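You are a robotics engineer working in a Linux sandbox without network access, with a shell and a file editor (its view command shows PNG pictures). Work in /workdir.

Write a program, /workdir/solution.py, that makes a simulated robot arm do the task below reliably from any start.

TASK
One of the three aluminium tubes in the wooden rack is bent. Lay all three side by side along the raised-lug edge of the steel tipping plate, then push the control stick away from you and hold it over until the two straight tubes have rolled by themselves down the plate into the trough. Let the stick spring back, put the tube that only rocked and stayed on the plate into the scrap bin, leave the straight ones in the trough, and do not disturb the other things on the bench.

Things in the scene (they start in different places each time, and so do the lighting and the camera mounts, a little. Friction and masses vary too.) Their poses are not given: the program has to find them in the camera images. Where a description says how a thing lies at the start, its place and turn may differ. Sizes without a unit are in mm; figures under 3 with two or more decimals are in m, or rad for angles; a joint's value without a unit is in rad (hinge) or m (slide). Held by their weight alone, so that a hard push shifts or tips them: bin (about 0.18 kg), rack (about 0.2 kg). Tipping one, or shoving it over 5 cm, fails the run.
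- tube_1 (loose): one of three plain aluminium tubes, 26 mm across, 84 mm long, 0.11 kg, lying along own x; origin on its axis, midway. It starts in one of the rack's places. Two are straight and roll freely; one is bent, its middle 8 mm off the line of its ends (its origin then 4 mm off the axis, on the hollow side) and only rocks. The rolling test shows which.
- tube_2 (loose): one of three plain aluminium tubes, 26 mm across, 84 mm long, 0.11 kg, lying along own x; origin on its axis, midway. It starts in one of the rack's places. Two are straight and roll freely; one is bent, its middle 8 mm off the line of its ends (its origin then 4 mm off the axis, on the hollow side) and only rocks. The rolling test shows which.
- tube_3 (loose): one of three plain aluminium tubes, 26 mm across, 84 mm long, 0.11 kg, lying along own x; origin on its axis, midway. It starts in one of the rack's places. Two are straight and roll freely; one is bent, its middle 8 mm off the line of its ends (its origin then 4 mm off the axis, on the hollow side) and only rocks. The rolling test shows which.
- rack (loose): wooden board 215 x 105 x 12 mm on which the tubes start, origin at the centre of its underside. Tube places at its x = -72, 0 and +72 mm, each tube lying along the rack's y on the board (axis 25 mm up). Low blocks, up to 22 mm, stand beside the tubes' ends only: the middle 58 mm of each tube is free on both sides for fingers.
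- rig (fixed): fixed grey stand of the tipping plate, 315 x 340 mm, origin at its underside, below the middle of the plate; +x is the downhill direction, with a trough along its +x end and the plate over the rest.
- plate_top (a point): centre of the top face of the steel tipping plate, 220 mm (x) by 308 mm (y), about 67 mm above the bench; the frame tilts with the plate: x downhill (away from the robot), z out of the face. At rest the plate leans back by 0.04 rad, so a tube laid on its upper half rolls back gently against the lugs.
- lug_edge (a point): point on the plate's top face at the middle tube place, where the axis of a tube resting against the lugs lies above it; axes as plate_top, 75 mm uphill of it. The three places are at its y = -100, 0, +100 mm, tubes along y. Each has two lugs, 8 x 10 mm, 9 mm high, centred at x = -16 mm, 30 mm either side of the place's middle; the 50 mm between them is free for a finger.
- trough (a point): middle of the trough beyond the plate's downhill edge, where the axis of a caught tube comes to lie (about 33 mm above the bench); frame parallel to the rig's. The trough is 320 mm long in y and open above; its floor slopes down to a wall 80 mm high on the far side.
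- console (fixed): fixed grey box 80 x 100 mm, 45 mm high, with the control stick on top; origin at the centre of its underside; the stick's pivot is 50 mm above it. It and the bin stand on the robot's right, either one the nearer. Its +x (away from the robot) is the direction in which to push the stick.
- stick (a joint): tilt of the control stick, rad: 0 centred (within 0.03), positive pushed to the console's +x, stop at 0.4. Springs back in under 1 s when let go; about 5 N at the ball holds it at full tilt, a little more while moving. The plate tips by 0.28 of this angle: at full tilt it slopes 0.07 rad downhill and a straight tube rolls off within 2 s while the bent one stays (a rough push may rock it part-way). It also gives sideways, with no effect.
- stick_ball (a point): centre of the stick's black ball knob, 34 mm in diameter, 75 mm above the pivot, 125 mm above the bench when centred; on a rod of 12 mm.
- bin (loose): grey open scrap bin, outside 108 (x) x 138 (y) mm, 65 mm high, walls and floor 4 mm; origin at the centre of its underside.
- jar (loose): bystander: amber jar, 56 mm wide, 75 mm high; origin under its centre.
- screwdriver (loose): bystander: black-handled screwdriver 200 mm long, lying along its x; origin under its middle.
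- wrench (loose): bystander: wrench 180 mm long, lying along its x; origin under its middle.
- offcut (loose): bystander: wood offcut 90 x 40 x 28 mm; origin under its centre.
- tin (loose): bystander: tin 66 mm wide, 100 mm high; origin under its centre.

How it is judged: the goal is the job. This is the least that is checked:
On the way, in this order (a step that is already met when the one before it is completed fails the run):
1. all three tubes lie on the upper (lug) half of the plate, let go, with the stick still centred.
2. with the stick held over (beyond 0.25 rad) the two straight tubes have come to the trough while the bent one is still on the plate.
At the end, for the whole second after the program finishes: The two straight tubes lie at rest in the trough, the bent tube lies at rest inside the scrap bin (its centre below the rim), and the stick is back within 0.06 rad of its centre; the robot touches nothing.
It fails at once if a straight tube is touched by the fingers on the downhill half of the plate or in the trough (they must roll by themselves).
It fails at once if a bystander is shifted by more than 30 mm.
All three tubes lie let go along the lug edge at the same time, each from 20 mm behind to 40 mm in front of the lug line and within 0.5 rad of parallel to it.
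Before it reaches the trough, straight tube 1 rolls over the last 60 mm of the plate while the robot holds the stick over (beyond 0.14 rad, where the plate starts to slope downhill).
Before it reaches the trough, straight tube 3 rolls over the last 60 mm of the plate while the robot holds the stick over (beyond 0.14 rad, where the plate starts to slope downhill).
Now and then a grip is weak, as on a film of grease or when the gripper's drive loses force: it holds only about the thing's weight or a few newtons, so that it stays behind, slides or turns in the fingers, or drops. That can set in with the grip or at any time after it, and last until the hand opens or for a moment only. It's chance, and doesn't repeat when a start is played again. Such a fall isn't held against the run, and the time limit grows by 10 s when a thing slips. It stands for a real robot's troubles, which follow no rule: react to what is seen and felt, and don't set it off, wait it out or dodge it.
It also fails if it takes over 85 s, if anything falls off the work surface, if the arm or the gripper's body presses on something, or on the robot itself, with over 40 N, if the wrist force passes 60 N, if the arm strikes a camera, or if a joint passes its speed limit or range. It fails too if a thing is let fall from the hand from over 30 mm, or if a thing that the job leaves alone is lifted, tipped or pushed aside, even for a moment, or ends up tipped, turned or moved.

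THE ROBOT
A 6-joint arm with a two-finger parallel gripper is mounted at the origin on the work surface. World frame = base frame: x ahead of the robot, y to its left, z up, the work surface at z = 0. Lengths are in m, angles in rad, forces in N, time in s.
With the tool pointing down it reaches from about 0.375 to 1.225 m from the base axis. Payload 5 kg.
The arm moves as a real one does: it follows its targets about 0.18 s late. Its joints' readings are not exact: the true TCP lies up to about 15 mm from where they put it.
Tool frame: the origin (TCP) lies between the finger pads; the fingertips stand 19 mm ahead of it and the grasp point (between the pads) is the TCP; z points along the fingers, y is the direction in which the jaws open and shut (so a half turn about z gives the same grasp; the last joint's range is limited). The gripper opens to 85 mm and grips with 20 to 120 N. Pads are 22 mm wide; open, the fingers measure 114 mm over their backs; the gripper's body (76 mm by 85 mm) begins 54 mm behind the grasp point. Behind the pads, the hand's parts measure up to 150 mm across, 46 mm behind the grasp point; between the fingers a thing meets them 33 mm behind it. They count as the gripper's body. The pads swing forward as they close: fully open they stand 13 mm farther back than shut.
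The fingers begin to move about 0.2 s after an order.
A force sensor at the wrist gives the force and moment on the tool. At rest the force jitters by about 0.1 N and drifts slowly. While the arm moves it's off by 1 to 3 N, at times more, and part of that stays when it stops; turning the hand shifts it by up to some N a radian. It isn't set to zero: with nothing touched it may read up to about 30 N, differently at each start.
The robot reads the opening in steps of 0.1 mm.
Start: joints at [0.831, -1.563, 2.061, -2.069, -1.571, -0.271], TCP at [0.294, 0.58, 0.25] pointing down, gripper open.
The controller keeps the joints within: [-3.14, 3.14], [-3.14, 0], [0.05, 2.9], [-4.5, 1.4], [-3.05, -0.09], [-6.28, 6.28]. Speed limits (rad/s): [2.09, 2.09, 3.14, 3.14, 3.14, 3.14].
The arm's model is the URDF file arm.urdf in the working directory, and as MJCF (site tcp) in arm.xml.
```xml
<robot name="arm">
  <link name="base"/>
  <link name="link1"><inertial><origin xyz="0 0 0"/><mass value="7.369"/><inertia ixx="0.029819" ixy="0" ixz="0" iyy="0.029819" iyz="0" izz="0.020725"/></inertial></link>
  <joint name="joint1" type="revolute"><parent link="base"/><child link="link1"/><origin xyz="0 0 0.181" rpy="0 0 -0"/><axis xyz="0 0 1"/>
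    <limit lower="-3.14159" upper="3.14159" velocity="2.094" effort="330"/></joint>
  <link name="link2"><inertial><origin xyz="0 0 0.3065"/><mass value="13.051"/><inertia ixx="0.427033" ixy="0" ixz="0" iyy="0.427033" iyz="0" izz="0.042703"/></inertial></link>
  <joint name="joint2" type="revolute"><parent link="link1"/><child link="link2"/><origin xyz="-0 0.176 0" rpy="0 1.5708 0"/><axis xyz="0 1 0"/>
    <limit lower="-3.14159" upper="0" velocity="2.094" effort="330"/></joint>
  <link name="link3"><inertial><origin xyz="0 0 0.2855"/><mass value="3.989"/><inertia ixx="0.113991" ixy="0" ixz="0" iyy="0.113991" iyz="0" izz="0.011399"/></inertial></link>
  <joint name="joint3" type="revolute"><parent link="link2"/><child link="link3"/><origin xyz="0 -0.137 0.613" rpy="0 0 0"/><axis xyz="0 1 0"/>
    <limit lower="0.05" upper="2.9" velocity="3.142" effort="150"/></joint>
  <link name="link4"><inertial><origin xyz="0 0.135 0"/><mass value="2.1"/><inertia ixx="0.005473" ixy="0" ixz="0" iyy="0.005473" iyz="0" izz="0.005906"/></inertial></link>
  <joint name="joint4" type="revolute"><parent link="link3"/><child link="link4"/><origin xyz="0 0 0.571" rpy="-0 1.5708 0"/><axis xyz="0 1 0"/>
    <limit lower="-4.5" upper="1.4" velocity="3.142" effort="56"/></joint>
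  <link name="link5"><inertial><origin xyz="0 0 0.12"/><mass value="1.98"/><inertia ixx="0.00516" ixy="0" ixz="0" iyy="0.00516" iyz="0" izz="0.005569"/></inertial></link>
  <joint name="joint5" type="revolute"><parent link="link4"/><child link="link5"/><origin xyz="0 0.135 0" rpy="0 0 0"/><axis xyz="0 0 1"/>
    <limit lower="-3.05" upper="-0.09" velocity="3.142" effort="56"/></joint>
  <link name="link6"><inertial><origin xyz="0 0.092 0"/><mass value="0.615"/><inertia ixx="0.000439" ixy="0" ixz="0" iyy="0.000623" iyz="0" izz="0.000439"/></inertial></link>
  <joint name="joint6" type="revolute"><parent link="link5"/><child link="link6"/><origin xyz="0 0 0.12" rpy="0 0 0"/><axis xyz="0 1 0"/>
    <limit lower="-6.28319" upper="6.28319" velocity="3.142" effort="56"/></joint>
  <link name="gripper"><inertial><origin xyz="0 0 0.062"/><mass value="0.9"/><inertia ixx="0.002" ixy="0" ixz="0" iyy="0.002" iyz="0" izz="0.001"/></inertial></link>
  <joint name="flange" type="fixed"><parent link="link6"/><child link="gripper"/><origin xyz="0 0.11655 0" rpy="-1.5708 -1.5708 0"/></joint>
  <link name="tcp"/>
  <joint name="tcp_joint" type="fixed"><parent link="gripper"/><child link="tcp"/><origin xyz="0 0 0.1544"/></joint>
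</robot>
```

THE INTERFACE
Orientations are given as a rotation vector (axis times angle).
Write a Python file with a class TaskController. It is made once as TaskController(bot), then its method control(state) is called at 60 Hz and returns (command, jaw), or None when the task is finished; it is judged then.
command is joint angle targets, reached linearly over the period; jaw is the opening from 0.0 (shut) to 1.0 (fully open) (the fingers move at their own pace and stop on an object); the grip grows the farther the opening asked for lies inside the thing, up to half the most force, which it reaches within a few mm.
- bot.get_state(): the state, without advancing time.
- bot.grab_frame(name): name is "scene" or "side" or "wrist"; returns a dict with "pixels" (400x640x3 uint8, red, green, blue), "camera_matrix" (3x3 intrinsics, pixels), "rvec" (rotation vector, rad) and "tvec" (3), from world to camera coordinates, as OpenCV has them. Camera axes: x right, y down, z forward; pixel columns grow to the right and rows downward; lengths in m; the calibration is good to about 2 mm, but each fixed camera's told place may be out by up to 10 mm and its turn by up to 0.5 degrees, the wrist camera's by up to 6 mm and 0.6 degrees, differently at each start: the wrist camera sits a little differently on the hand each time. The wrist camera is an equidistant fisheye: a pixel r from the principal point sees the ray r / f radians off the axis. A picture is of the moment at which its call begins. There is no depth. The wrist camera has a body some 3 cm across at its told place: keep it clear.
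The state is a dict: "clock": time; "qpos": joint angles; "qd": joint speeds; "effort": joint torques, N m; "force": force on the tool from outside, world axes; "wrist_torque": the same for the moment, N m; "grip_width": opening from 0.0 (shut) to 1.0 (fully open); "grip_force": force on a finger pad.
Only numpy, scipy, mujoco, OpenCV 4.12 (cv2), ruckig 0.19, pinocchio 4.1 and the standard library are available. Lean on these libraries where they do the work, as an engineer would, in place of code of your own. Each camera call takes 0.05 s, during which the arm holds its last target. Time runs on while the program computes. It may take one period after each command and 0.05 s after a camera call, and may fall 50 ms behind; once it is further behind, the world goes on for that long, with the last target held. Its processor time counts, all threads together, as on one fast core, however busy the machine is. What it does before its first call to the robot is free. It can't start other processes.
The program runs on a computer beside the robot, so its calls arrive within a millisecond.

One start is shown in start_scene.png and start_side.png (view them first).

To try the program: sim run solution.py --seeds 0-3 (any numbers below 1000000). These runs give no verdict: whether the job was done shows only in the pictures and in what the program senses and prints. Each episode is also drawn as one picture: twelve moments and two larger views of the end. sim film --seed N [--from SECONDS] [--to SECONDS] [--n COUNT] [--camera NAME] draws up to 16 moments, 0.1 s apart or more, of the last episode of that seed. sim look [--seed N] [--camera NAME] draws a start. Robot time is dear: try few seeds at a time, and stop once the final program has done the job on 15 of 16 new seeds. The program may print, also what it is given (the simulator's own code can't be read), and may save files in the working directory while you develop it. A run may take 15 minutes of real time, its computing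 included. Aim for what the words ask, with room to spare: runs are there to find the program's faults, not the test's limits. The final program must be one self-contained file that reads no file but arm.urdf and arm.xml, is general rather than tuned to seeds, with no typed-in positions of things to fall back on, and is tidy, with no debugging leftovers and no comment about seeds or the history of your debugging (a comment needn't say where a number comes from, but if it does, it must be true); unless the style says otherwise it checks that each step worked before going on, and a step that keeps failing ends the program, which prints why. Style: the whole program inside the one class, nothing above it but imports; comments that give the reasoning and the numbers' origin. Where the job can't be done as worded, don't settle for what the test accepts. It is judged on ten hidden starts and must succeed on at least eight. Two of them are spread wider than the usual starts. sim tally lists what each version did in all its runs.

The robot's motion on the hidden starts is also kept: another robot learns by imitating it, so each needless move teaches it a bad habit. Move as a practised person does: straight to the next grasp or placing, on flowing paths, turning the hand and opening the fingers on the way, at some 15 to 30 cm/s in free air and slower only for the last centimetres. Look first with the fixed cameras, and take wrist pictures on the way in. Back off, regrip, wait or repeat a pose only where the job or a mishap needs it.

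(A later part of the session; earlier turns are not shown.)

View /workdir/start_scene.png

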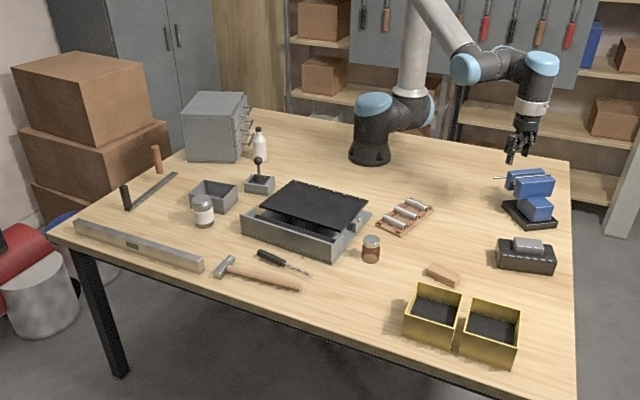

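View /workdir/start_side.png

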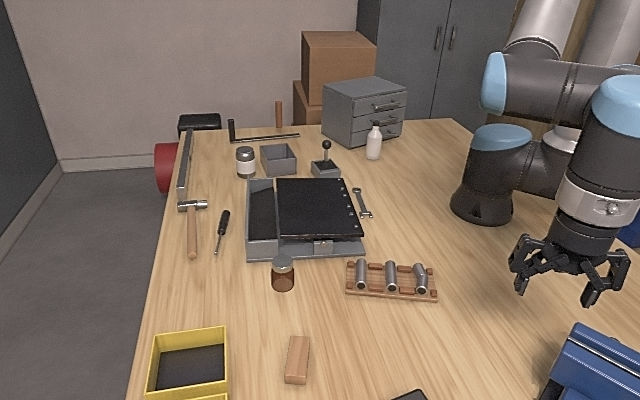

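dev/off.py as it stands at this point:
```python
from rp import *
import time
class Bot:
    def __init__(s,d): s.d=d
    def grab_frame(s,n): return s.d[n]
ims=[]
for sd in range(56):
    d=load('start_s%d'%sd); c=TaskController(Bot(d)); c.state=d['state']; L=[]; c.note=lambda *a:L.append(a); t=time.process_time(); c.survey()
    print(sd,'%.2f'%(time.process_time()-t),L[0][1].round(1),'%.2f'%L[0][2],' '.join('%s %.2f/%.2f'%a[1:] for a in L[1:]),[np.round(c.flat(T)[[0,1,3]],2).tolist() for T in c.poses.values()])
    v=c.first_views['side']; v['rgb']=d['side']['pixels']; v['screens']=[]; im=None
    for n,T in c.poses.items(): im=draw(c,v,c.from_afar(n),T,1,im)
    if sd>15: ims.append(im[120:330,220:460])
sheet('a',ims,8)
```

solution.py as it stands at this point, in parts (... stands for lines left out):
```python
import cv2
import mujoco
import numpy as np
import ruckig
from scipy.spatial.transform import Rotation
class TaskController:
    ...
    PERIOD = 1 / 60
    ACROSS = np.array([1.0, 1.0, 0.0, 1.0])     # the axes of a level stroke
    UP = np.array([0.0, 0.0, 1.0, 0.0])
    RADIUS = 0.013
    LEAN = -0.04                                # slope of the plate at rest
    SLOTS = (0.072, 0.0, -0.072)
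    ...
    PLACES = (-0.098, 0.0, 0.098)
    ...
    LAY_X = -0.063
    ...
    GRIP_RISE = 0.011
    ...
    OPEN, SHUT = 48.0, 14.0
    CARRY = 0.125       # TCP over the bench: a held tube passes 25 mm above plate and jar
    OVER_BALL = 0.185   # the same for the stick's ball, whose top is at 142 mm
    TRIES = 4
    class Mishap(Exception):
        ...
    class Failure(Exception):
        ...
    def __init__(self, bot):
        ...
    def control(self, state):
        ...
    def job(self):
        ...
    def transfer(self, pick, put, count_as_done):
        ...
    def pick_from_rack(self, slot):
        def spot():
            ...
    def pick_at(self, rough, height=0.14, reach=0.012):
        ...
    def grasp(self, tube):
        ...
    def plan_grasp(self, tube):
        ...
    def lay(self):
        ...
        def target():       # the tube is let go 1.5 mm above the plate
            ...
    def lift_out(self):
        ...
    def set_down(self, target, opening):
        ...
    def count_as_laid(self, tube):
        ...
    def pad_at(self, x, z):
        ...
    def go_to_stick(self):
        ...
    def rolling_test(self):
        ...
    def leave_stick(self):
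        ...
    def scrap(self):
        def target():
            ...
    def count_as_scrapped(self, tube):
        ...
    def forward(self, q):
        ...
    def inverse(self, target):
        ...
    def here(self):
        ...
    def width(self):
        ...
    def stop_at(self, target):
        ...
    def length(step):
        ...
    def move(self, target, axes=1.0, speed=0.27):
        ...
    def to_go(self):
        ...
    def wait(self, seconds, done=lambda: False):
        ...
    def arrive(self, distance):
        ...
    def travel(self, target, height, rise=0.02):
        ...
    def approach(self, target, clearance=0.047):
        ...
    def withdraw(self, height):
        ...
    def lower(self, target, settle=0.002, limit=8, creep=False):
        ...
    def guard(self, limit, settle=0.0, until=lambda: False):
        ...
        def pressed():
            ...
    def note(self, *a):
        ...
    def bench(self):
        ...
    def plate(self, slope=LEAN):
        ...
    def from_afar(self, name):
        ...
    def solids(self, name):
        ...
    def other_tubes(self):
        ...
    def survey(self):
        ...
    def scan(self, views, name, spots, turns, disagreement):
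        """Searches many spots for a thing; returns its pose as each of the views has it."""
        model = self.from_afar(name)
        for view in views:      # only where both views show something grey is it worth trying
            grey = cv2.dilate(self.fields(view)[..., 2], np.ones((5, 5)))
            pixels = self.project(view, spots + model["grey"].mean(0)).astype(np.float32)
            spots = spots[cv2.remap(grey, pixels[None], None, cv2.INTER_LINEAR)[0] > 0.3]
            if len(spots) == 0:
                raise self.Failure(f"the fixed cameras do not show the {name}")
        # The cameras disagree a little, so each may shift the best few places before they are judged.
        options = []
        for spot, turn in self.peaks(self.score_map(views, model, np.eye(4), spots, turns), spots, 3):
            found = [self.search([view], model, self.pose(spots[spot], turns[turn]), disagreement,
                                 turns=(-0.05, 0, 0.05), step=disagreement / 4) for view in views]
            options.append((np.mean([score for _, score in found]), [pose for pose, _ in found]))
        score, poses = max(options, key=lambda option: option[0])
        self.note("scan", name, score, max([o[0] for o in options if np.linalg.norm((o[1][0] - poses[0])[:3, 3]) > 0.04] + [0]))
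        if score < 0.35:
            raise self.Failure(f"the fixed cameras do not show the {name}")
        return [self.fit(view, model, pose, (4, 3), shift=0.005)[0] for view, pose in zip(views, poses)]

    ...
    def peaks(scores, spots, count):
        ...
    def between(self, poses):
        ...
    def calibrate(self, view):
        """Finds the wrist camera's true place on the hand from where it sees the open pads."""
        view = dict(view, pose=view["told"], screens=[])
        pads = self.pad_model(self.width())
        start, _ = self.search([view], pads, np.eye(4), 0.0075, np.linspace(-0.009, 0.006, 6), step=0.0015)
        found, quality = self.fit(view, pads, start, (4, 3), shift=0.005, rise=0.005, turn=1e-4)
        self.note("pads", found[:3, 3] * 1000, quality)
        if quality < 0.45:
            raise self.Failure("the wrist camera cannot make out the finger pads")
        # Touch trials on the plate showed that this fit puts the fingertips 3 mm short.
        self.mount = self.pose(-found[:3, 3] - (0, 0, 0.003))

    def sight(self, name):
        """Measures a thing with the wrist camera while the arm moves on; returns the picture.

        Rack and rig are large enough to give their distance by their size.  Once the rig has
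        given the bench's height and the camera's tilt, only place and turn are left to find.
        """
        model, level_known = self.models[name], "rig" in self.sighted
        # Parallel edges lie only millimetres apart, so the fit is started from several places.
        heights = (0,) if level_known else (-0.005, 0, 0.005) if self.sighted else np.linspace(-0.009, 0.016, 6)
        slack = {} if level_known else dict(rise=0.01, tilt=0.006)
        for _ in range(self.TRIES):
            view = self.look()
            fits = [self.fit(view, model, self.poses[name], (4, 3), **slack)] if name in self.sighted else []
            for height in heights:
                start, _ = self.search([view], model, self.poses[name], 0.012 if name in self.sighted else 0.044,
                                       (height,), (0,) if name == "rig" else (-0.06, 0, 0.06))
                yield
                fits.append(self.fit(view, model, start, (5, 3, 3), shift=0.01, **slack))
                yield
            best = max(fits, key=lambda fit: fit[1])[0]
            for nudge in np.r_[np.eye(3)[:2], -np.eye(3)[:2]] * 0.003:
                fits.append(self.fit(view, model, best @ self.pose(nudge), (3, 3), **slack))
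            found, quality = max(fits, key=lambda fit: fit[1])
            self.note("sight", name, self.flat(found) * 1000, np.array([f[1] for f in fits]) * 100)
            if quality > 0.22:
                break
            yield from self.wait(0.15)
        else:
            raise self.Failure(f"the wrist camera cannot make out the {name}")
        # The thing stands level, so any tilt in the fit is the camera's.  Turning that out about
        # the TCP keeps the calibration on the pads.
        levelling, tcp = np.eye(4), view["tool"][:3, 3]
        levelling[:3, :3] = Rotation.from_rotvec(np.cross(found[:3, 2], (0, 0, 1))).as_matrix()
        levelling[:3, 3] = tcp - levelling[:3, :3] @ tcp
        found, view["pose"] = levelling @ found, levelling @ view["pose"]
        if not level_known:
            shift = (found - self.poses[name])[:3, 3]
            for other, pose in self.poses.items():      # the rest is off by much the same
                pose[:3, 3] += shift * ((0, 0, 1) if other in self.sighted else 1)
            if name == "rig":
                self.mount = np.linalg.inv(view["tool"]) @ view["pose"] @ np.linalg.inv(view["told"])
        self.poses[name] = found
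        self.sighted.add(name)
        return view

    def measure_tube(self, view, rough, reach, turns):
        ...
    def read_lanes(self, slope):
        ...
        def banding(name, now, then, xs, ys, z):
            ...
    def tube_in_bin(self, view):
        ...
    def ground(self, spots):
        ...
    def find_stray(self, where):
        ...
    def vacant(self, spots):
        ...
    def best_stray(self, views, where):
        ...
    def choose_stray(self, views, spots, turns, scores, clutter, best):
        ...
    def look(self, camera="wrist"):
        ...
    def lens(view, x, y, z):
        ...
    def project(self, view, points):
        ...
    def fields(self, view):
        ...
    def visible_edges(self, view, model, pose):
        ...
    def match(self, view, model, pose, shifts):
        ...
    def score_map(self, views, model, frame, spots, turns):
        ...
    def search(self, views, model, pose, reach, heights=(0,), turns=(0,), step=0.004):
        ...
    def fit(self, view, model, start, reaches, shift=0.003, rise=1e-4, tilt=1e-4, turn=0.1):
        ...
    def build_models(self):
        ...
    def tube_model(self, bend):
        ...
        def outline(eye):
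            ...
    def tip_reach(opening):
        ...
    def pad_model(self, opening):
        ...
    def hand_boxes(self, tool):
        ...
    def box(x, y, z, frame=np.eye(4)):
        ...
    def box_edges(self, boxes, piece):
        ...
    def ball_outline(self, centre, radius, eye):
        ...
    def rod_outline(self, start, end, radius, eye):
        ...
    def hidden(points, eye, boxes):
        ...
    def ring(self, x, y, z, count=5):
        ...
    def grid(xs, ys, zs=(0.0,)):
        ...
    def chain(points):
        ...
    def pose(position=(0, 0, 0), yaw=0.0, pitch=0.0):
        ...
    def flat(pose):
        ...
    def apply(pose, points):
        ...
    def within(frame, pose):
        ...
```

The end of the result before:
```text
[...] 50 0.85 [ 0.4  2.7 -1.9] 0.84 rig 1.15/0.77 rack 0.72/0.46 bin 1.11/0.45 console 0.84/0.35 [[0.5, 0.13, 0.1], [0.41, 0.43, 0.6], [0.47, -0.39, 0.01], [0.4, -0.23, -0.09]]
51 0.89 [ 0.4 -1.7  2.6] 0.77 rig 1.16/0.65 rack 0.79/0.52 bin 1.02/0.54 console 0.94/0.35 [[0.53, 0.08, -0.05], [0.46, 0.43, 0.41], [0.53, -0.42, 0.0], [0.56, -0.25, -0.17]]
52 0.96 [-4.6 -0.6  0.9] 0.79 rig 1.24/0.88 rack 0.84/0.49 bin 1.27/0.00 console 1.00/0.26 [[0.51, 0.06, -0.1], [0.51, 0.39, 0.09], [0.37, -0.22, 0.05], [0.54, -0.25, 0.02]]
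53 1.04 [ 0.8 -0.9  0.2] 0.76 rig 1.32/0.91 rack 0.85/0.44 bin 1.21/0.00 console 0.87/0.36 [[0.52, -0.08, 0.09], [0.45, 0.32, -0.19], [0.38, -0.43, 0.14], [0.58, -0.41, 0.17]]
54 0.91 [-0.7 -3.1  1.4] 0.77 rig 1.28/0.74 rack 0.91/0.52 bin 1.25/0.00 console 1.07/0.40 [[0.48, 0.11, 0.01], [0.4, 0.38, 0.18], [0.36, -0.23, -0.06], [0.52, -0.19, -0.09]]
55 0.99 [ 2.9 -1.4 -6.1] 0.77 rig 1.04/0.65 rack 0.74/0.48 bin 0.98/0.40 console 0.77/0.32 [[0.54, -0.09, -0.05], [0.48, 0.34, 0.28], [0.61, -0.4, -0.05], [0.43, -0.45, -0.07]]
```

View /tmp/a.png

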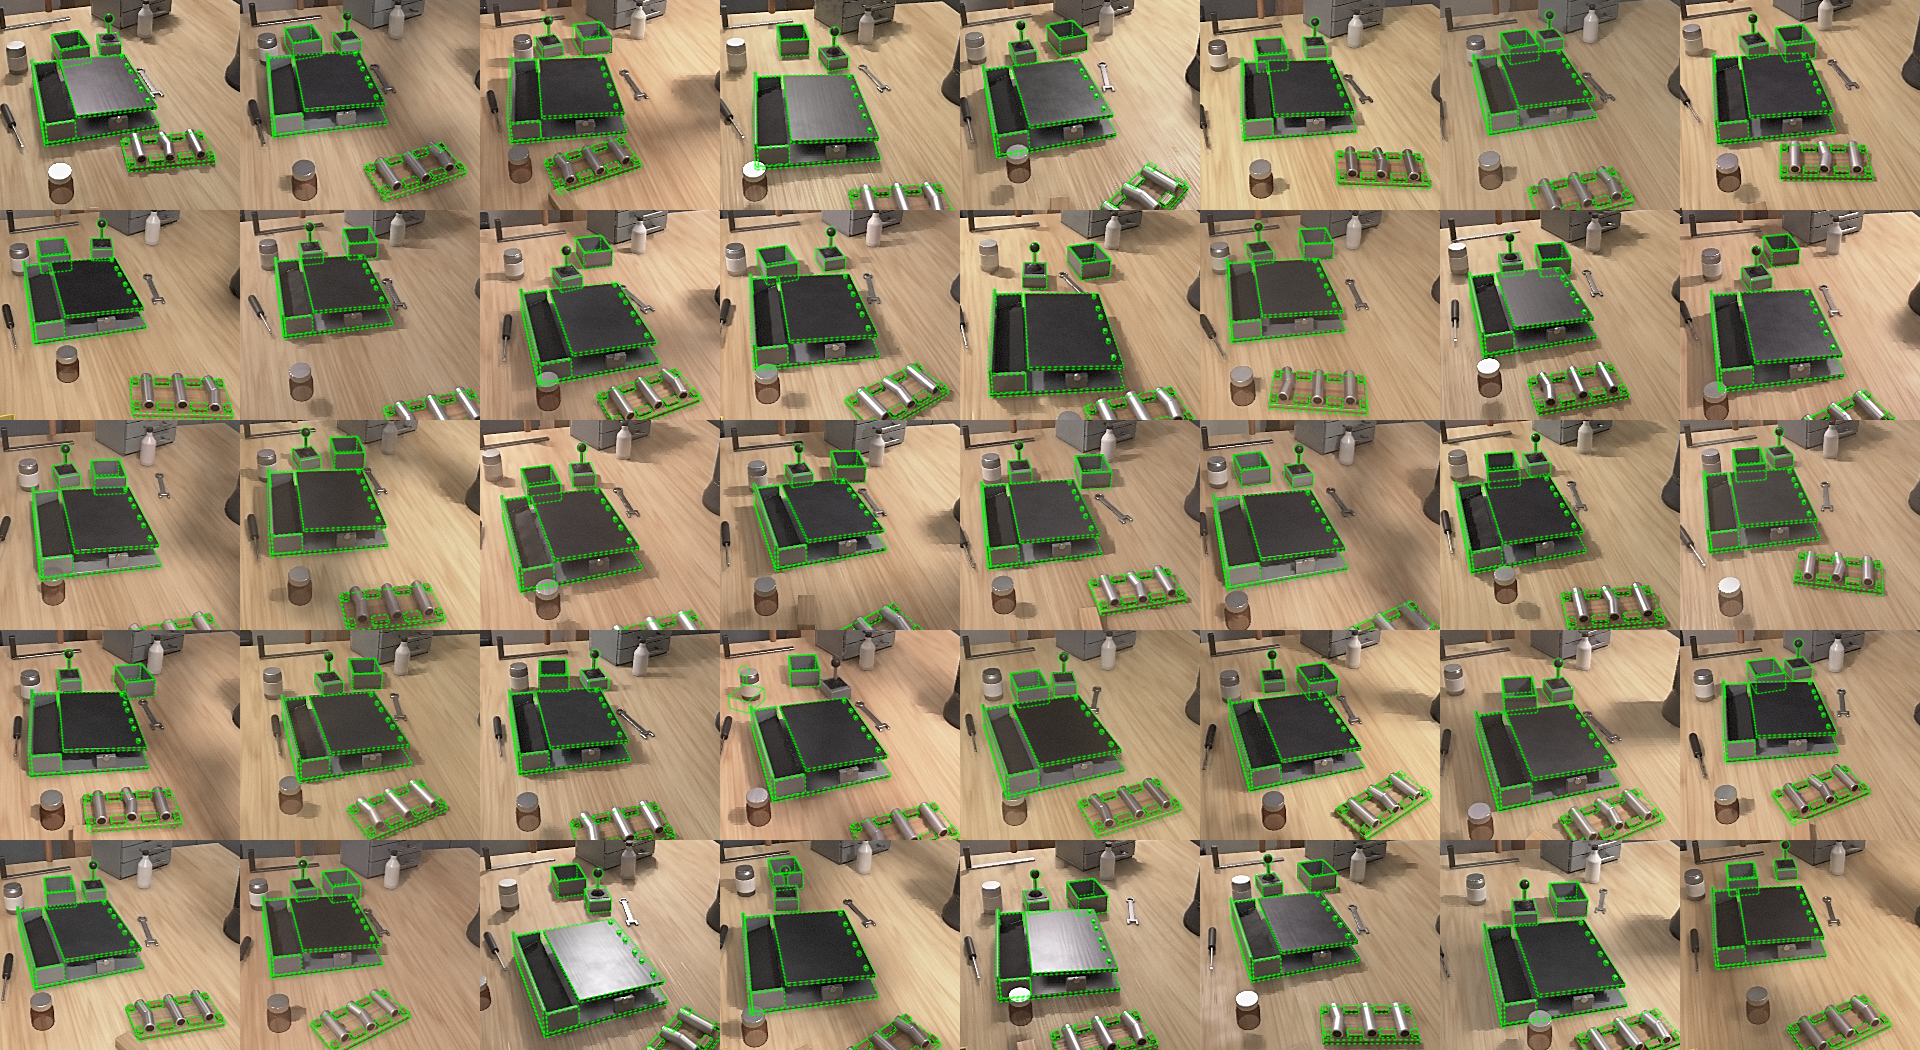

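```bash
cd /workdir; python - <<'E'
s=open('solution.py').read()
def rep(a,b,n=1):
    global s
    assert s.count(a)>=1,a
    s=s.replace(a,b)
rep('spots + model["grey"].mean(0))','spots + (0, 0, model["grey"][:, 2].min()))')
rep("if quality > 0.22:","if quality > self.GOOD_FIT[name]:")
rep('''    TRIES = 4
''','''    TRIES = 4
    # Least share of a shape's edges to be found: about two thirds of the lowest seen in true fits.
    GOOD_FIT = dict(rack=0.18, rig=0.4, console=0.3, bin=0.25)
''')
rep("np.linspace(-0.009, 0.006, 6), step=0.0015)","np.linspace(-0.012, 0.006, 7), step=0.0015)")
open('solution.py','w').write(s)
E
OMP_NUM_THREADS=1 python dev/off.py > /tmp/o.txt; grep '^43\|^18\|^22' /tmp/o.txt; grep -o 'console [0-9.]*/[0-9.]*' /tmp/o.txt | sort | head -4; sed -n '/^    def job/,$p' solution.py
```

```text
18 0.96 [-3.3  0.7 -8.3] 0.80 rig 1.18/0.62 rack 0.81/0.44 bin 1.18/0.00 console 0.84/0.29 [[0.55, -0.02, -0.09], [0.57, 0.26, 0.19], [0.42, -0.36, 0.04], [0.59, -0.35, 0.2]]
22 0.94 [-3.   0.9 -0.4] 0.73 rig 1.02/0.65 rack 0.80/0.45 bin 0.95/0.47 console 0.59/0.32 [[0.48, -0.09, 0.03], [0.5, 0.35, 0.08], [0.51, -0.37, 0.11], [0.38, -0.41, 0.14]]
43 0.85 [ 4.  -0.1 -2.7] 0.78 rig 1.12/0.74 rack 0.74/0.47 bin 1.19/0.66 console 0.94/0.36 [[0.49, 0.05, 0.07], [0.41, 0.4, 0.1], [0.48, -0.39, -0.12], [0.4, -0.23, 0.19]]
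console 0.59/0.32
console 0.66/0.32
console 0.66/0.34
console 0.67/0.23
    def job(self):
        self.survey()
        for slot in self.SLOTS:
            yield from self.transfer(self.pick_from_rack(slot), self.lay, self.count_as_laid)
        yield from self.go_to_stick()
        bent = yield from self.rolling_test()
        yield from self.leave_stick()
        yield from self.transfer(self.pick_at(bent, 0.165, 0.018), self.scrap, self.count_as_scrapped)
        print("Done: the straight tubes rolled into the trough and the bent one is in the bin.")

    def transfer(self, pick, put, count_as_done):
        """Picks a tube and puts it down; after a mishap, finds it where it lies and starts over."""
        for _ in range(self.TRIES):
            try:
                yield from pick
                yield from put()
                return
            except self.Mishap as mishap:
                print(f"{self.state['clock']:.1f} s: {mishap}.")
            tube = yield from self.find_stray(self.here())
            if count_as_done(tube):
                return
            pick = self.pick_at(tube)
        raise self.Failure(f"a tube was still not in its place after {self.TRIES} tries")

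    def pick_from_rack(self, slot):
        def spot():
            return self.poses["rack"] @ self.pose((slot, 0, 0.025))

        self.opening = self.OPEN
        yield from self.travel(self.flat(spot()), self.CARRY)
        if "rack" not in self.sighted:      # the fixed cameras may be 4 cm out: correct that early
            yield from self.arrive(0.07)
            yield from self.sight("rack")
        yield from self.approach(self.flat(spot()))
        view = yield from self.sight("rack")
        self.in_rack.remove(slot)
        tube = yield from self.measure_tube(view, spot(), 0.008, (0,))
        yield from self.grasp(tube)

    def pick_at(self, rough, height=0.14, reach=0.012):
        """Picks a tube that lies within the given reach of a rough pose."""
        x, y, z = self.within(self.plate(), rough)
        if z > 0 and abs(x) < 0.11 and abs(y) < 0.154:
            if x > -0.02 and not self.tested:
                raise self.Mishap("the tube lies too far down the plate to be touched")
            # No tube lies behind the lug line, but the plate's rear edge could pass for one.
            rough = self.pose(self.plate()[:3, 0] * max(0, reach - 0.076 - x)) @ rough
        yield from self.travel(self.flat(rough), height, rise=0.012)
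        self.opening = self.OPEN
        yield from self.approach(self.flat(rough))
        tube = yield from self.measure_tube(self.look(), rough, reach, (-0.15, 0, 0.15))
        yield from self.grasp(tube)

    def grasp(self, tube):
        self.off_centre, self.opening, roomy = self.plan_grasp(tube)
        target = self.flat(tube @ self.pose((0, self.off_centre, 0))) + self.UP * self.GRIP_RISE
        # Where the hand may not fit, it feels its way down.
        short = yield from self.lower(target, creep=not roomy)
        if short > 0.004 or self.state["grip_force"] > 2:
            raise self.Mishap("the fingers met something on the way down")
        self.opening = self.SHUT
        firm = yield from self.wait(0.8, lambda: self.state["grip_force"] > 20 and self.width() < 30)
        if not firm:
            raise self.Mishap("the fingers did not get a firm grip")
        self.holding = True

    def plan_grasp(self, tube):
        """The grip nearest the tube's middle at which lugs, blocks and walls leave the hand room."""
        solids = self.solids("rig") + self.solids("rack") + self.solids("console")
        doubt = 0 if "bin" in self.sighted else 10
        solids.append(self.box((-54 - doubt, 54 + doubt), (-69 - doubt, 69 + doubt), (0, 65), self.poses["bin"]))
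        solids += [self.box((-13, 13), (-42, 42), (-13, 13), other) for other in self.other_tubes()]
        level = self.pose(tube[:3, 3], self.flat(tube)[3])
        options = []
        for opening in (self.OPEN, 40.0, 34.0):
            # The underside of the hand in mm from the tube's axis: the ground that the fingertips
            # sweep as they shut, then outwards and upwards over knuckles and links.
            out = np.r_[np.linspace(15, opening / 2 + 9, 5), opening / 2 + np.array([16, 25, 35]), 68]
            up = np.r_[np.full(5, -7), 5, 32, 40, 80]
            points = np.array([(side * x, y, z) for x, z in zip(out, up) for side in (-1, 1)
                               for y in np.linspace(-1, 1, 5) * (12 if z < 10 else 16)]) / 1000
            for shift in np.arange(-9, 10) * 0.003:
                blocked = self.hidden(self.apply(level, points + (0, shift, 0)), tube[:3, 3] + (0, 0, 9), solids)
                options.append((blocked.sum(), abs(shift), -opening, shift))
        blocked, _, opening, shift = min(options)
        self.note("plan", blocked, shift * 1000, opening)
        return shift, -opening, blocked == 0

    def lay(self):
        place = next(place for place in self.PLACES if place not in self.laid)

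        def target():       # the tube is let go 1.5 mm above the plate
            spot = self.pose((self.LAY_X, place + self.off_centre, self.RADIUS + 0.0015))
            return self.flat(self.plate() @ spot) + self.UP * self.GRIP_RISE

        # Only a stray tube, picked from beyond its place, has to be carried over those already laid.
        over_others = self.goal[1] < target()[1] + 0.05
        yield from self.travel(target(), self.CARRY + 0.02 * over_others, rise=self.lift_out())
        if "rig" not in self.sighted:
            yield from self.arrive(0.05)
            yield from self.sight("rig")
        yield from self.set_down(target(), self.OPEN)
        self.laid.append(place)

    def lift_out(self):
        """How far to rise before moving off: more from a tube lying close beside rig or bin."""
        beside_rig = abs(self.within(self.poses["rig"], self.pose(self.goal[:3]))[1]) < 0.24
        return 0.06 if beside_rig and self.goal[2] < self.bench() + 0.06 else 0.02

    def set_down(self, target, opening):
        """Lowers the held tube and lets go.  One that has slid or turned in the grip lands early."""
        short = yield from self.lower(target)
        if short > 0.018:
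            yield from self.lower(target, limit=20, creep=True)     # enough to turn it level between the pads
            if self.here()[2] - target[2] > 0.018:
                raise self.Failure("something keeps the tube from being set down")
        self.holding = False
        self.opening = opening
        if not (yield from self.wait(1.0, lambda: self.width() > 30)):
            raise self.Failure("the fingers do not open")

    def count_as_laid(self, tube):
        """A tube that fell squarely into a free place needs no second handling."""
        x, y, _ = self.within(self.plate(), tube)
        square = abs(self.flat(tube)[3] - self.flat(self.poses["rig"])[3]) < 0.12
        places = [p for p in self.PLACES if p not in self.laid and abs(y - p) < 0.006]
        if places and square and -0.08 < x < -0.05:
            self.laid += places
            return True
        return False

    def pad_at(self, x, z):
        """The hand pose that, with the jaws 56 mm open, holds the 34 mm ball at x on the console."""
        return self.flat(self.poses["console"] @ self.pose((x + 0.011, 0, z)))

    def go_to_stick(self):
        """Sets off for the stick; on the way the fixed cameras check the row of tubes."""
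        for _ in range(self.TRIES):
            yield from self.travel(self.pad_at(-0.014, 0), self.OVER_BALL)
            self.opening = 56.0
            yield from self.arrive(0.12)
            on_plate, _ = yield from self.read_lanes(-0.06)
            self.laid = [place for place, x in on_plate.items() if x < -0.035]
            if len(self.laid) == 3:
                return
            print(f"{self.state['clock']:.1f} s: a tube is not in its place at the lugs.")
            tube = yield from self.find_stray(self.flat(self.plate() @ self.pose((-0.075, 0, 0))))
            if not self.count_as_laid(tube):
                yield from self.transfer(self.pick_at(tube), self.lay, self.count_as_laid)
        raise self.Failure("the three tubes could not be laid along the lug edge")

    def rolling_test(self):
        """Holds the stick over until two tubes are in the trough; returns the one that stayed."""
        yield from self.approach(self.pad_at(-0.014, 0.126))
        yield from self.sight("console")
        # Plate and stick are linked, and the tubes' weight draws the ball 7 mm back (measured in
        # wrist pictures).  The pad comes down behind that and first eases the stick to its centre,
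        # so that the test begins with the stick centred and the tubes at rest.
        if (yield from self.lower(self.pad_at(-0.014, 0.126), settle=0.012)) > 0.008:
            raise self.Failure("the fingers met something on the way down to the stick")
        self.move(self.pad_at(0.0005, 0.126), speed=0.045)
        yield from self.guard(12, 0.0005)
        # Touch trials met the stop 31 mm on, the give of the fingers included, so 28.5 mm is all
        # but full tilt.  The pad follows the ball down its arc.  Spring and friction make some
        # 7 N, so 12 N can only be the stop.  An even push keeps the bent tube from rocking away.
        self.move(self.pad_at(0.0285, 0.121), speed=0.045)
        yield from self.guard(12, 0.001)
        deadline = self.state["clock"] + 5      # a straight tube needs 2 s at the most
        while True:
            yield from self.wait(0.15)
            stayed, caught = yield from self.read_lanes(0.06)
            sorted_out = len(stayed) == 1 and len(caught - set(stayed)) == 2
            if sorted_out or self.state["clock"] > deadline:
                break
        self.move(self.pad_at(-0.009, 0.126), speed=0.09)
        yield from self.arrive(0.012)
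        if len(stayed) != 1 or not caught:
            yield from self.withdraw(self.OVER_BALL)
            raise self.Failure(f"the rolling test left {len(stayed)} tubes on the plate and {len(caught)} seen in the trough")
        if not sorted_out:
            print("Two tubes rolled off the plate, but the trough's wall hides one of them.")
        self.laid, self.tested = [], True
        place, x = stayed.popitem()
        return self.plate() @ self.pose((x, place, self.RADIUS))

    def leave_stick(self):
        """Starts to rise off the ball, and sees that it has sprung back."""
        self.move(self.UP * (self.bench() + 0.165), self.UP)
        yield from self.wait(1, lambda: self.to_go()[2] < 0.02)
        spots = self.grid(np.linspace(-0.012, 0.03, 43), (-0.002, 0, 0.002), (0.125,))
        for _ in range(self.TRIES):
            scores = self.score_map([self.look()], self.models["ball"], self.poses["console"], spots, (0,))
            self.note("ball", spots[scores.argmax()] * 1000, scores.max())
            if spots[scores.argmax(), 0] < 0.0045:      # 0.06 rad on the 75 mm stick
                return
            yield from self.wait(0.3)
        raise self.Failure("the stick does not spring back")

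    def scrap(self):
        def target():
            # The tube goes in crosswise, 8 mm above the floor: only along the bin's 130 mm is
            # there room for the knuckles.  The camera is then on the far side, off the bottle
            # and other tall things near the robot's base.
            spot = self.pose((self.off_centre, 0, 0.004 + self.RADIUS + 0.008), -np.pi / 2)
            return self.flat(self.poses["bin"] @ spot) + self.UP * self.GRIP_RISE

        way = np.linspace(self.goal[:2], target()[:2], 30)
        past_ball = np.linalg.norm(way - self.poses["console"][:2, 3], axis=1).min() < 0.1
        yield from self.travel(target(), self.OVER_BALL if past_ball else 0.145, rise=self.lift_out())
        yield from self.approach(target(), 0.08)
        yield from self.sight("bin")
        yield from self.set_down(target(), 36.0)
        yield from self.withdraw(0.12)
        if not self.tube_in_bin(self.look()):
            raise self.Mishap("the tube is not to be seen in the bin")

    def count_as_scrapped(self, tube):
        return bool((np.abs(self.within(self.poses["bin"], tube)) < (0.05, 0.065, 0.06)).all())

    # ------------------------------------------------------------------------------ motion

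    def forward(self, q):
        self.arm_data.qpos[:] = q
        mujoco.mj_kinematics(self.arm, self.arm_data)
        tool = np.eye(4)
        tool[:3, :3] = self.arm_data.site_xmat[0].reshape(3, 3)
        tool[:3, 3] = self.arm_data.site_xpos[0]
        return tool

    def inverse(self, target):
        """Newton steps from the last command; the target moves only millimetres in a period."""
        c, s = np.cos(target[3]), np.sin(target[3])
        wanted = np.array([[-s, c, 0], [c, s, 0], [0, 0, -1]])
        q, jacobian = self.q, np.zeros((6, 6))
        for _ in range(2):
            tool = self.forward(q)
            mujoco.mj_comPos(self.arm, self.arm_data)
            mujoco.mj_jacSite(self.arm, self.arm_data, jacobian[:3], jacobian[3:], 0)
            turn = Rotation.from_matrix(wanted @ tool[:3, :3].T).as_rotvec()
            q = q + np.linalg.solve(jacobian, np.r_[target[:3] - tool[:3, 3], turn])
        return q

    def here(self):
        tool = self.forward(self.state["qpos"])
        return np.r_[tool[:3, 3], np.arctan2(tool[1, 1], tool[0, 1])]

    def width(self):
        return 85 * self.state["grip_width"]

    def stop_at(self, target):
        self.goal, self.strokes = target, []

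    @staticmethod
    def length(step):
        """A radian of turn counts as 0.2 m, which holds the wrist to 1.4 rad/s."""
        return max(np.linalg.norm(step[:3]), 0.2 * abs(step[3]))

    def move(self, target, axes=1.0, speed=0.27):
        """Adds the stroke that takes the given axes from the present goal to the target."""
        step = (target - self.goal) * axes
        length = self.length(step)
        if length < 1e-5:
            return
        order, profile = ruckig.InputParameter(1), ruckig.Trajectory(1)
        order.current_position, order.target_position = [length], [0.0]
        order.max_velocity, order.max_acceleration, order.max_jerk = [speed], [1.0], [5.0]
        ruckig.Ruckig(1).calculate(order, profile)
        self.strokes.append((self.time, profile, step / length))
        self.goal = self.goal + step

    def to_go(self):
        self.strokes = [s for s in self.strokes if self.time - s[0] < s[1].duration]
< truncated lines 281-689 >
... (pixels > 4).all(1) & (pixels < (635, 395)).all(1)
        return edges[inside & ~self.hidden(edges.mean(1), camera, view["screens"])]

    def match(self, view, model, pose, shifts):
        fields, edges = self.fields(view), self.visible_edges(view, model, pose)
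        if len(edges) < 6:
            return np.zeros(len(shifts))
        edges = edges[::len(edges) // 120 + 1]
        along = np.diff(self.project(view, edges), axis=1)[:, 0]
        angle = 2 * np.arctan2(along[:, 1], along[:, 0])
        length = np.minimum(np.linalg.norm(along, axis=1), 6)
        points = [edges.mean(1)]
        weights = [-np.c_[np.cos(angle), np.sin(angle), 0 * angle] * (2 * length / length.sum())[:, None]]
        camera, turn = view["pose"][:3, 3], view["pose"][:3, :3]
        eye = (camera - pose[:3, 3]) @ pose[:3, :3]
        wood = model["wood"][~self.hidden(model["wood"], eye, model["solid"])]
        for probes, weight in ((model["grey"], 0.5), (wood, -0.5)):
            probes = self.apply(pose, probes)
            probes = probes[~self.hidden(probes, camera, view["screens"])]
            points.append(probes)
            weights.append(np.tile([0, 0, weight / max(len(probes), 1)], (len(probes), 1)))
        points, weights = np.concatenate(points), np.concatenate(weights)
        if "midline" in model:
            # One side of a tube looks like any straight edge, so only the weaker side counts.
            left = ((points - pose[:3, 3]) @ pose[:3, 0] < model["midline"])[:, None]
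            sides = [2 * weights * left, 2 * weights * ~left]
        else:
            sides = [weights]
        points, shifts = ((points - camera) @ turn).astype(np.float32), (shifts @ turn).astype(np.float32)
        u, v = self.lens(view, *(shifts[:, None, axis] + points[:, axis] for axis in range(3)))
        scale = len(fields) / len(view["image"])
        samples = cv2.remap(fields, u * scale, v * scale, cv2.INTER_LINEAR).reshape(len(shifts), -1)
        return np.min([samples @ side.ravel().astype(np.float32) for side in sides], axis=0)

    def score_map(self, views, model, frame, spots, turns):
        """Mean match over the views for every turn (rows) and spot (columns), given in a frame."""
        middle = spots.mean(0)
        shifts = (spots - middle) @ frame[:3, :3].T
        return np.array([np.mean([self.match(view, model, frame @ self.pose(middle, turn), shifts) for view in views], 0)
                         for turn in turns])

    def search(self, views, model, pose, reach, heights=(0,), turns=(0,), step=0.004):
        """The best match within a window about a pose, and its score."""
        span = np.arange(-reach, reach + 1e-6, step)
        spots = self.grid(span, span, heights)
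        scores = self.score_map(views, model, pose, spots, turns)
        turn, spot = np.unravel_index(scores.argmax(), scores.shape)
        return pose @ self.pose(spots[spot], turns[turn]), scores.max()

    def fit(self, view, model, start, reaches, shift=0.003, rise=1e-4, tilt=1e-4, turn=0.1):
        prior = 1 / np.square([shift, shift, rise, tilt, tilt, turn])
        pose = start
        for reach in reaches:
            edges = self.visible_edges(view, model, pose)
            if len(edges) < 6:
                return start, 0.0
            share = np.linspace(0.15, 0.85, 5)[:, None]
            pixels = self.project(view, edges[:, :1] * (1 - share) + edges[:, 1:] * share)
            along = pixels[:, -1] - pixels[:, 0]
            length = np.linalg.norm(along, axis=1) + 1e-9
            normal = along[:, ::-1] * (1, -1) / length[:, None]
            steps = np.arange(-reach - 2, reach + 3.0)
            taps = (pixels[:, :, None] + normal[:, None, None] * steps[:, None]).astype(np.float32)
            profile = cv2.remap(view["image"], taps.reshape(len(edges), -1, 2), None, cv2.INTER_LINEAR,
                                borderMode=cv2.BORDER_REPLICATE).reshape(len(edges), 5, -1, 3).mean(1)
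            contrast = np.linalg.norm(profile[:, 2:] - profile[:, :-2], axis=2)
            left, mid, right = contrast[:, :-2], contrast[:, 1:-1], contrast[:, 2:]
            offset = steps[2:-2] + np.clip(0.5 * (right - left) / np.maximum(2 * mid - left - right, 1e-6), -0.5, 0.5)
            strength = ((mid >= left) & (mid > right)) * mid ** 2 / (mid ** 2 + 0.12 ** 2)
            centres, axes = edges.mean(1), np.eye(3)[:, None]
            nudges = 1e-4 * np.concatenate([axes + 0 * centres, np.cross(axes, centres - pose[:3, 3])])
            jacobian = ((self.project(view, centres + nudges) - self.project(view, centres)) * normal).sum(2).T / 1e-4
            drift = np.r_[pose[:3, 3] - start[:3, 3], Rotation.from_matrix(pose[:3, :3] @ start[:3, :3].T).as_rotvec()]
            change, rows, size = np.zeros(6), np.arange(len(edges)), np.minimum(length / 5, 1)
            for spread in np.geomspace(0.6 * reach, max(1.0, 0.2 * reach), 7):
                votes = strength * np.exp(-0.5 * ((offset - (jacobian @ change)[:, None]) / spread) ** 2)
                best = votes.argmax(1)
                support = votes[rows, best] * size
                weighted = jacobian.T * support / (0.7 * spread) ** 2
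                change = np.linalg.solve(weighted @ jacobian + np.diag(prior), weighted @ offset[rows, best] - prior * drift)
            pose = pose.copy()
            pose[:3, 3] += change[:3]
            pose[:3, :3] = Rotation.from_rotvec(change[3:]).as_matrix() @ pose[:3, :3]
        return pose, support.sum() / max(size.sum(), 20)

    # ------------------------------------------------------------------ shapes

    def build_models(self):
        box, ring, both = self.box, self.ring, (-1, 1)
        plate = self.pose((0, 0, 0.067), pitch=-0.04)
        sheet = [box((-110, 110), (-154, 154), (-8, 0), plate)]
        lugs = [box((-95, -87), (y - 5, y + 5), (0, 9), plate) for y in (-130, -70, -30, 30, 70, 130)]
        stand = [box((-115, 200), (-170, 170), (0, 9)), box((192, 199), (-167, 167), (9, 80))]
        stand += [box((116, 192), (160 * k, 167 * k), (9, 64)) for k in both]
        rig = sheet + lugs + stand + [box((110, 192), (-160, 160), (0, 20))]
        lug_tops = self.box_edges(lugs, 0.014)
        lug_tops = lug_tops[self.apply(np.linalg.inv(plate), lug_tops)[..., 2].min(1) > 0.008]
        along_rear = np.linspace(-140, 140, 9)
        rack = [box((-107.5, 107.5), (-52.5, 52.5), (0, 12))]
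        rack += [box((i * a, i * b), (29 * j, 46 * j), (12, 22)) for i in both for j in both for a, b in ((19, 53), (91, 104))]
        console = [box((-39, 39), (-49, 49), (0, 45))]      # its rounded edges show 1 mm inside its size
        corners = np.array([(-1, -1), (1, -1), (1, 1), (-1, 1), (-1, -1)]) * 0.033
        panel = np.concatenate([self.chain(np.linspace((*a, 0.046), (*b, 0.046), 7)) for a, b in self.chain(corners)])
        angle = np.linspace(0, 2 * np.pi, 13)
        boot = self.chain(np.c_[25 * np.cos(angle), 25 * np.sin(angle), np.full(13, 48)] / 1000)
        walls = [box((50 * k, 54 * k), (-69, 69), (0, 65)) for k in both]
        walls += [box((-54, 54), (65 * k, 69 * k), (0, 65)) for k in both]
        ball = np.array([0, 0, 0.125])
        return dict(
            rig_from_afar=dict(edges=self.box_edges(sheet + lugs + stand, 0.014), solid=rig,
                               grey=ring((-95, 180), (-140, 140), 65), wood=ring((-135, 220), (-190, 190), 0)),
            # Close up the trough's many parallel edges mislead; the lugs matter most and count threefold.
            rig=dict(edges=np.concatenate([self.box_edges(sheet, 0.012)] + 3 * [lug_tops]), solid=rig,
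                     grey=self.grid((-104, -98), along_rear, (63,)) / 1000,
                     wood=self.grid((-118, -124), along_rear, (63,)) / 1000),
            rack=dict(edges=self.box_edges(rack, 0.013), solid=rack,
                      grey=self.grid((-72, 0, 72), (-30, -10, 10, 30), (30,)) / 1000,
                      wood=self.grid((-102, -36, 36, 102), (-30, 0, 30), (12,)) / 1000),
            # With tubes on the plate the stick leans, so close to it counts only as hiding things.
            console=dict(edges=np.r_[self.box_edges(console, 0.012), panel, boot],
                         solid=console + [box((-22, 12), (-15, 15), (108, 140))],
                         grey=ring((-30, 30), (-40, 40), 45, 3), wood=ring((-55, 55), (-65, 65), 0)),
            console_from_afar=dict(edges=self.box_edges(console, 0.012), solid=console,
                                   curved=lambda eye: np.r_[self.ball_outline(ball, 0.017, eye),
                                                            self.rod_outline(ball * 0.56, ball * 0.84, 0.006, eye)],
                                   grey=np.r_[ring((-30, 30), (-40, 40), 45, 3), ring((-6, 6), (-6, 6), 125, 3)],
                                   wood=np.r_[ring((-55, 55), (-65, 65), 0), ring((-28, 28), (-28, 28), 125, 3)]),
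            ball=dict(edges=np.zeros((0, 2, 3)), solid=[], curved=lambda eye: self.ball_outline(0 * ball, 0.017, eye),
                      grey=ring((-8, 8), (-8, 8), 0, 3), wood=np.zeros((0, 3))),
            bin=dict(edges=self.box_edges([box((-54, 54), (-69, 69), (0, 65)), box((-50, 50), (-65, 65), (4, 65))], 0.014),
                     solid=walls + [box((-54, 54), (-69, 69), (0, 4))],
                     grey=ring((-44, 44), (-59, 59), 60, 4), wood=ring((-69, 69), (-84, 84), 0)))

    def tube_model(self, bend):
        ends = np.array([[-bend, -0.042, 0], [-bend, 0.042, 0]])

        def outline(eye):
            parts = []
            for end in ends:
                axis = end / np.linalg.norm(end)
                up = eye - end - axis * ((eye - end) @ axis)
                up /= np.linalg.norm(up)
                angle = np.linspace(-1.3, 1.3, 5)[:, None]
                parts.append(self.rod_outline(0 * end, end, self.RADIUS, eye))
                for side in (1, -1) if (eye - end) @ axis > 0 else (1,):
                    parts.append(self.chain(end + self.RADIUS * (side * np.cos(angle) * up + np.sin(angle) * np.cross(axis, up))))
            return np.concatenate(parts)

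        spine = np.concatenate([ends * share for share in (0.15, 0.5, 0.85)])
        return dict(edges=np.zeros((0, 2, 3)), solid=[], curved=outline, midline=-bend / 2,
                    grey=np.r_[spine + (0.006, 0, 0), spine - (0.006, 0, 0)],
                    wood=np.r_[spine + (0.021, 0, 0), spine - (0.021, 0, 0)])

    @staticmethod
    def tip_reach(opening):
        return 19 - 57.2 + np.sqrt(57.5 ** 2 - (opening / 2 - 5.7) ** 2)

    def pad_model(self, opening):
        tip, half, lines = self.tip_reach(opening), 10.7, []
        faces = (opening / 2 + 0.2) * np.array([-1, 1])
        for face in faces:
            rubber, back = face + np.sign(face) * np.array([1.5, 6.7])
            lines += [((half, face, tip), (-half, face, tip), 5), ((-half, face, tip), (-half, face, tip - 24), 5),
                      ((half, face, tip), (half, back, tip), 3), ((half, back, tip), (half, back, tip - 24), 5),
                      ((half, rubber, tip - 2), (half, rubber, tip - 26), 4)]
        return dict(edges=np.concatenate([self.chain(np.linspace(*line)) for line in lines]) / 1000, solid=[],
                    grey=self.grid((0,), faces, tip - np.array([3, 10, 20])) / 1000, wood=np.zeros((0, 3)))

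    def hand_boxes(self, tool):
        half, tip = self.width() / 2, self.tip_reach(self.width())
        boxes = [self.box((-22, 22), (-75, 75), (-100, -48), tool)]
        for k in (-1, 1):
            boxes.append(self.box((-13, 13), (k * (half - 1), k * (half + 16)), (tip - 45, tip + 1), tool))
            boxes.append(self.box((-22, 22), (k * (half - 2), k * (half + 40)), (-70, tip - 40), tool))
        if self.holding:
            boxes.append(self.box((-46, 46), (-18, 18), (-3, 22), tool))
        return boxes

    @staticmethod
    def box(x, y, z, frame=np.eye(4)):
        return (frame, *(np.sort([x, y, z]).T / 1000))

    def box_edges(self, boxes, piece):
        edges = []
        for frame, low, high in boxes:
            for corner in self.grid(*zip(low, high)):
                for axis in np.flatnonzero(corner == low):
                    other = np.where(np.arange(3) == axis, high, corner)
                    count = round((high - low)[axis] / piece + 0.2)
                    edges.append(self.apply(frame, self.chain(np.linspace(corner, other, count + 1))))
        return np.concatenate(edges)

    def ball_outline(self, centre, radius, eye):
        distance = np.linalg.norm(eye - centre)
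        towards, sine = (eye - centre) / distance, radius / distance
        across = np.cross(towards, (1, 0, 0.1))
        across /= np.linalg.norm(across)
        angle = np.linspace(0, 2 * np.pi, 17)[:, None]
        rim = np.cos(angle) * across + np.sin(angle) * np.cross(towards, across)
        return self.chain(centre + radius * (sine * towards + np.sqrt(1 - sine ** 2) * rim))

    def rod_outline(self, start, end, radius, eye):
        axis = (end - start) / np.linalg.norm(end - start)
        towards = eye - start - axis * ((eye - start) @ axis)
        sine = min(radius / np.linalg.norm(towards), 1.0)
        towards /= np.linalg.norm(towards)
        line = np.linspace(start, end, 5) + radius * sine * towards
        side = radius * np.sqrt(1 - sine ** 2) * np.cross(axis, towards)
        return np.concatenate([self.chain(line + side), self.chain(line - side)])

    @staticmethod
    def hidden(points, eye, boxes):
        blocked = np.zeros(len(points), bool)
        for frame, low, high in boxes:
            start = (points - frame[:3, 3]) @ frame[:3, :3]
            ray = (eye - frame[:3, 3]) @ frame[:3, :3] - start + 1e-9
            a, b = (low + 2e-4 - start) / ray, (high - 2e-4 - start) / ray
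            blocked |= np.maximum(np.minimum(a, b).max(1), 0) < np.minimum(np.maximum(a, b).min(1), 1)
        return blocked

    def ring(self, x, y, z, count=5):
        points = self.grid(np.linspace(*x, count), np.linspace(*y, count), (z,))
        return points[np.isin(points[:, 0], x) | np.isin(points[:, 1], y)] / 1000

    @staticmethod
    def grid(xs, ys, zs=(0.0,)):
        return np.stack(np.meshgrid(xs, ys, zs, indexing="ij"), -1).reshape(-1, 3)

    @staticmethod
    def chain(points):
        return np.stack([points[:-1], points[1:]], 1)

    @staticmethod
    def pose(position=(0, 0, 0), yaw=0.0, pitch=0.0):
        pose = np.eye(4)
        pose[:3, :3], pose[:3, 3] = Rotation.from_euler("ZY", (yaw, pitch)).as_matrix(), position
        return pose

    @staticmethod
    def flat(pose):
        return np.r_[pose[:3, 3], np.arctan2(-pose[0, 1], pose[1, 1])]

    @staticmethod
    def apply(pose, points):
        return points @ pose[:3, :3].T + pose[:3, 3]

    @staticmethod
    def within(frame, pose):
        """A pose's position in another frame."""
        return (pose[:3, 3] - frame[:3, 3]) @ frame[:3, :3]
```

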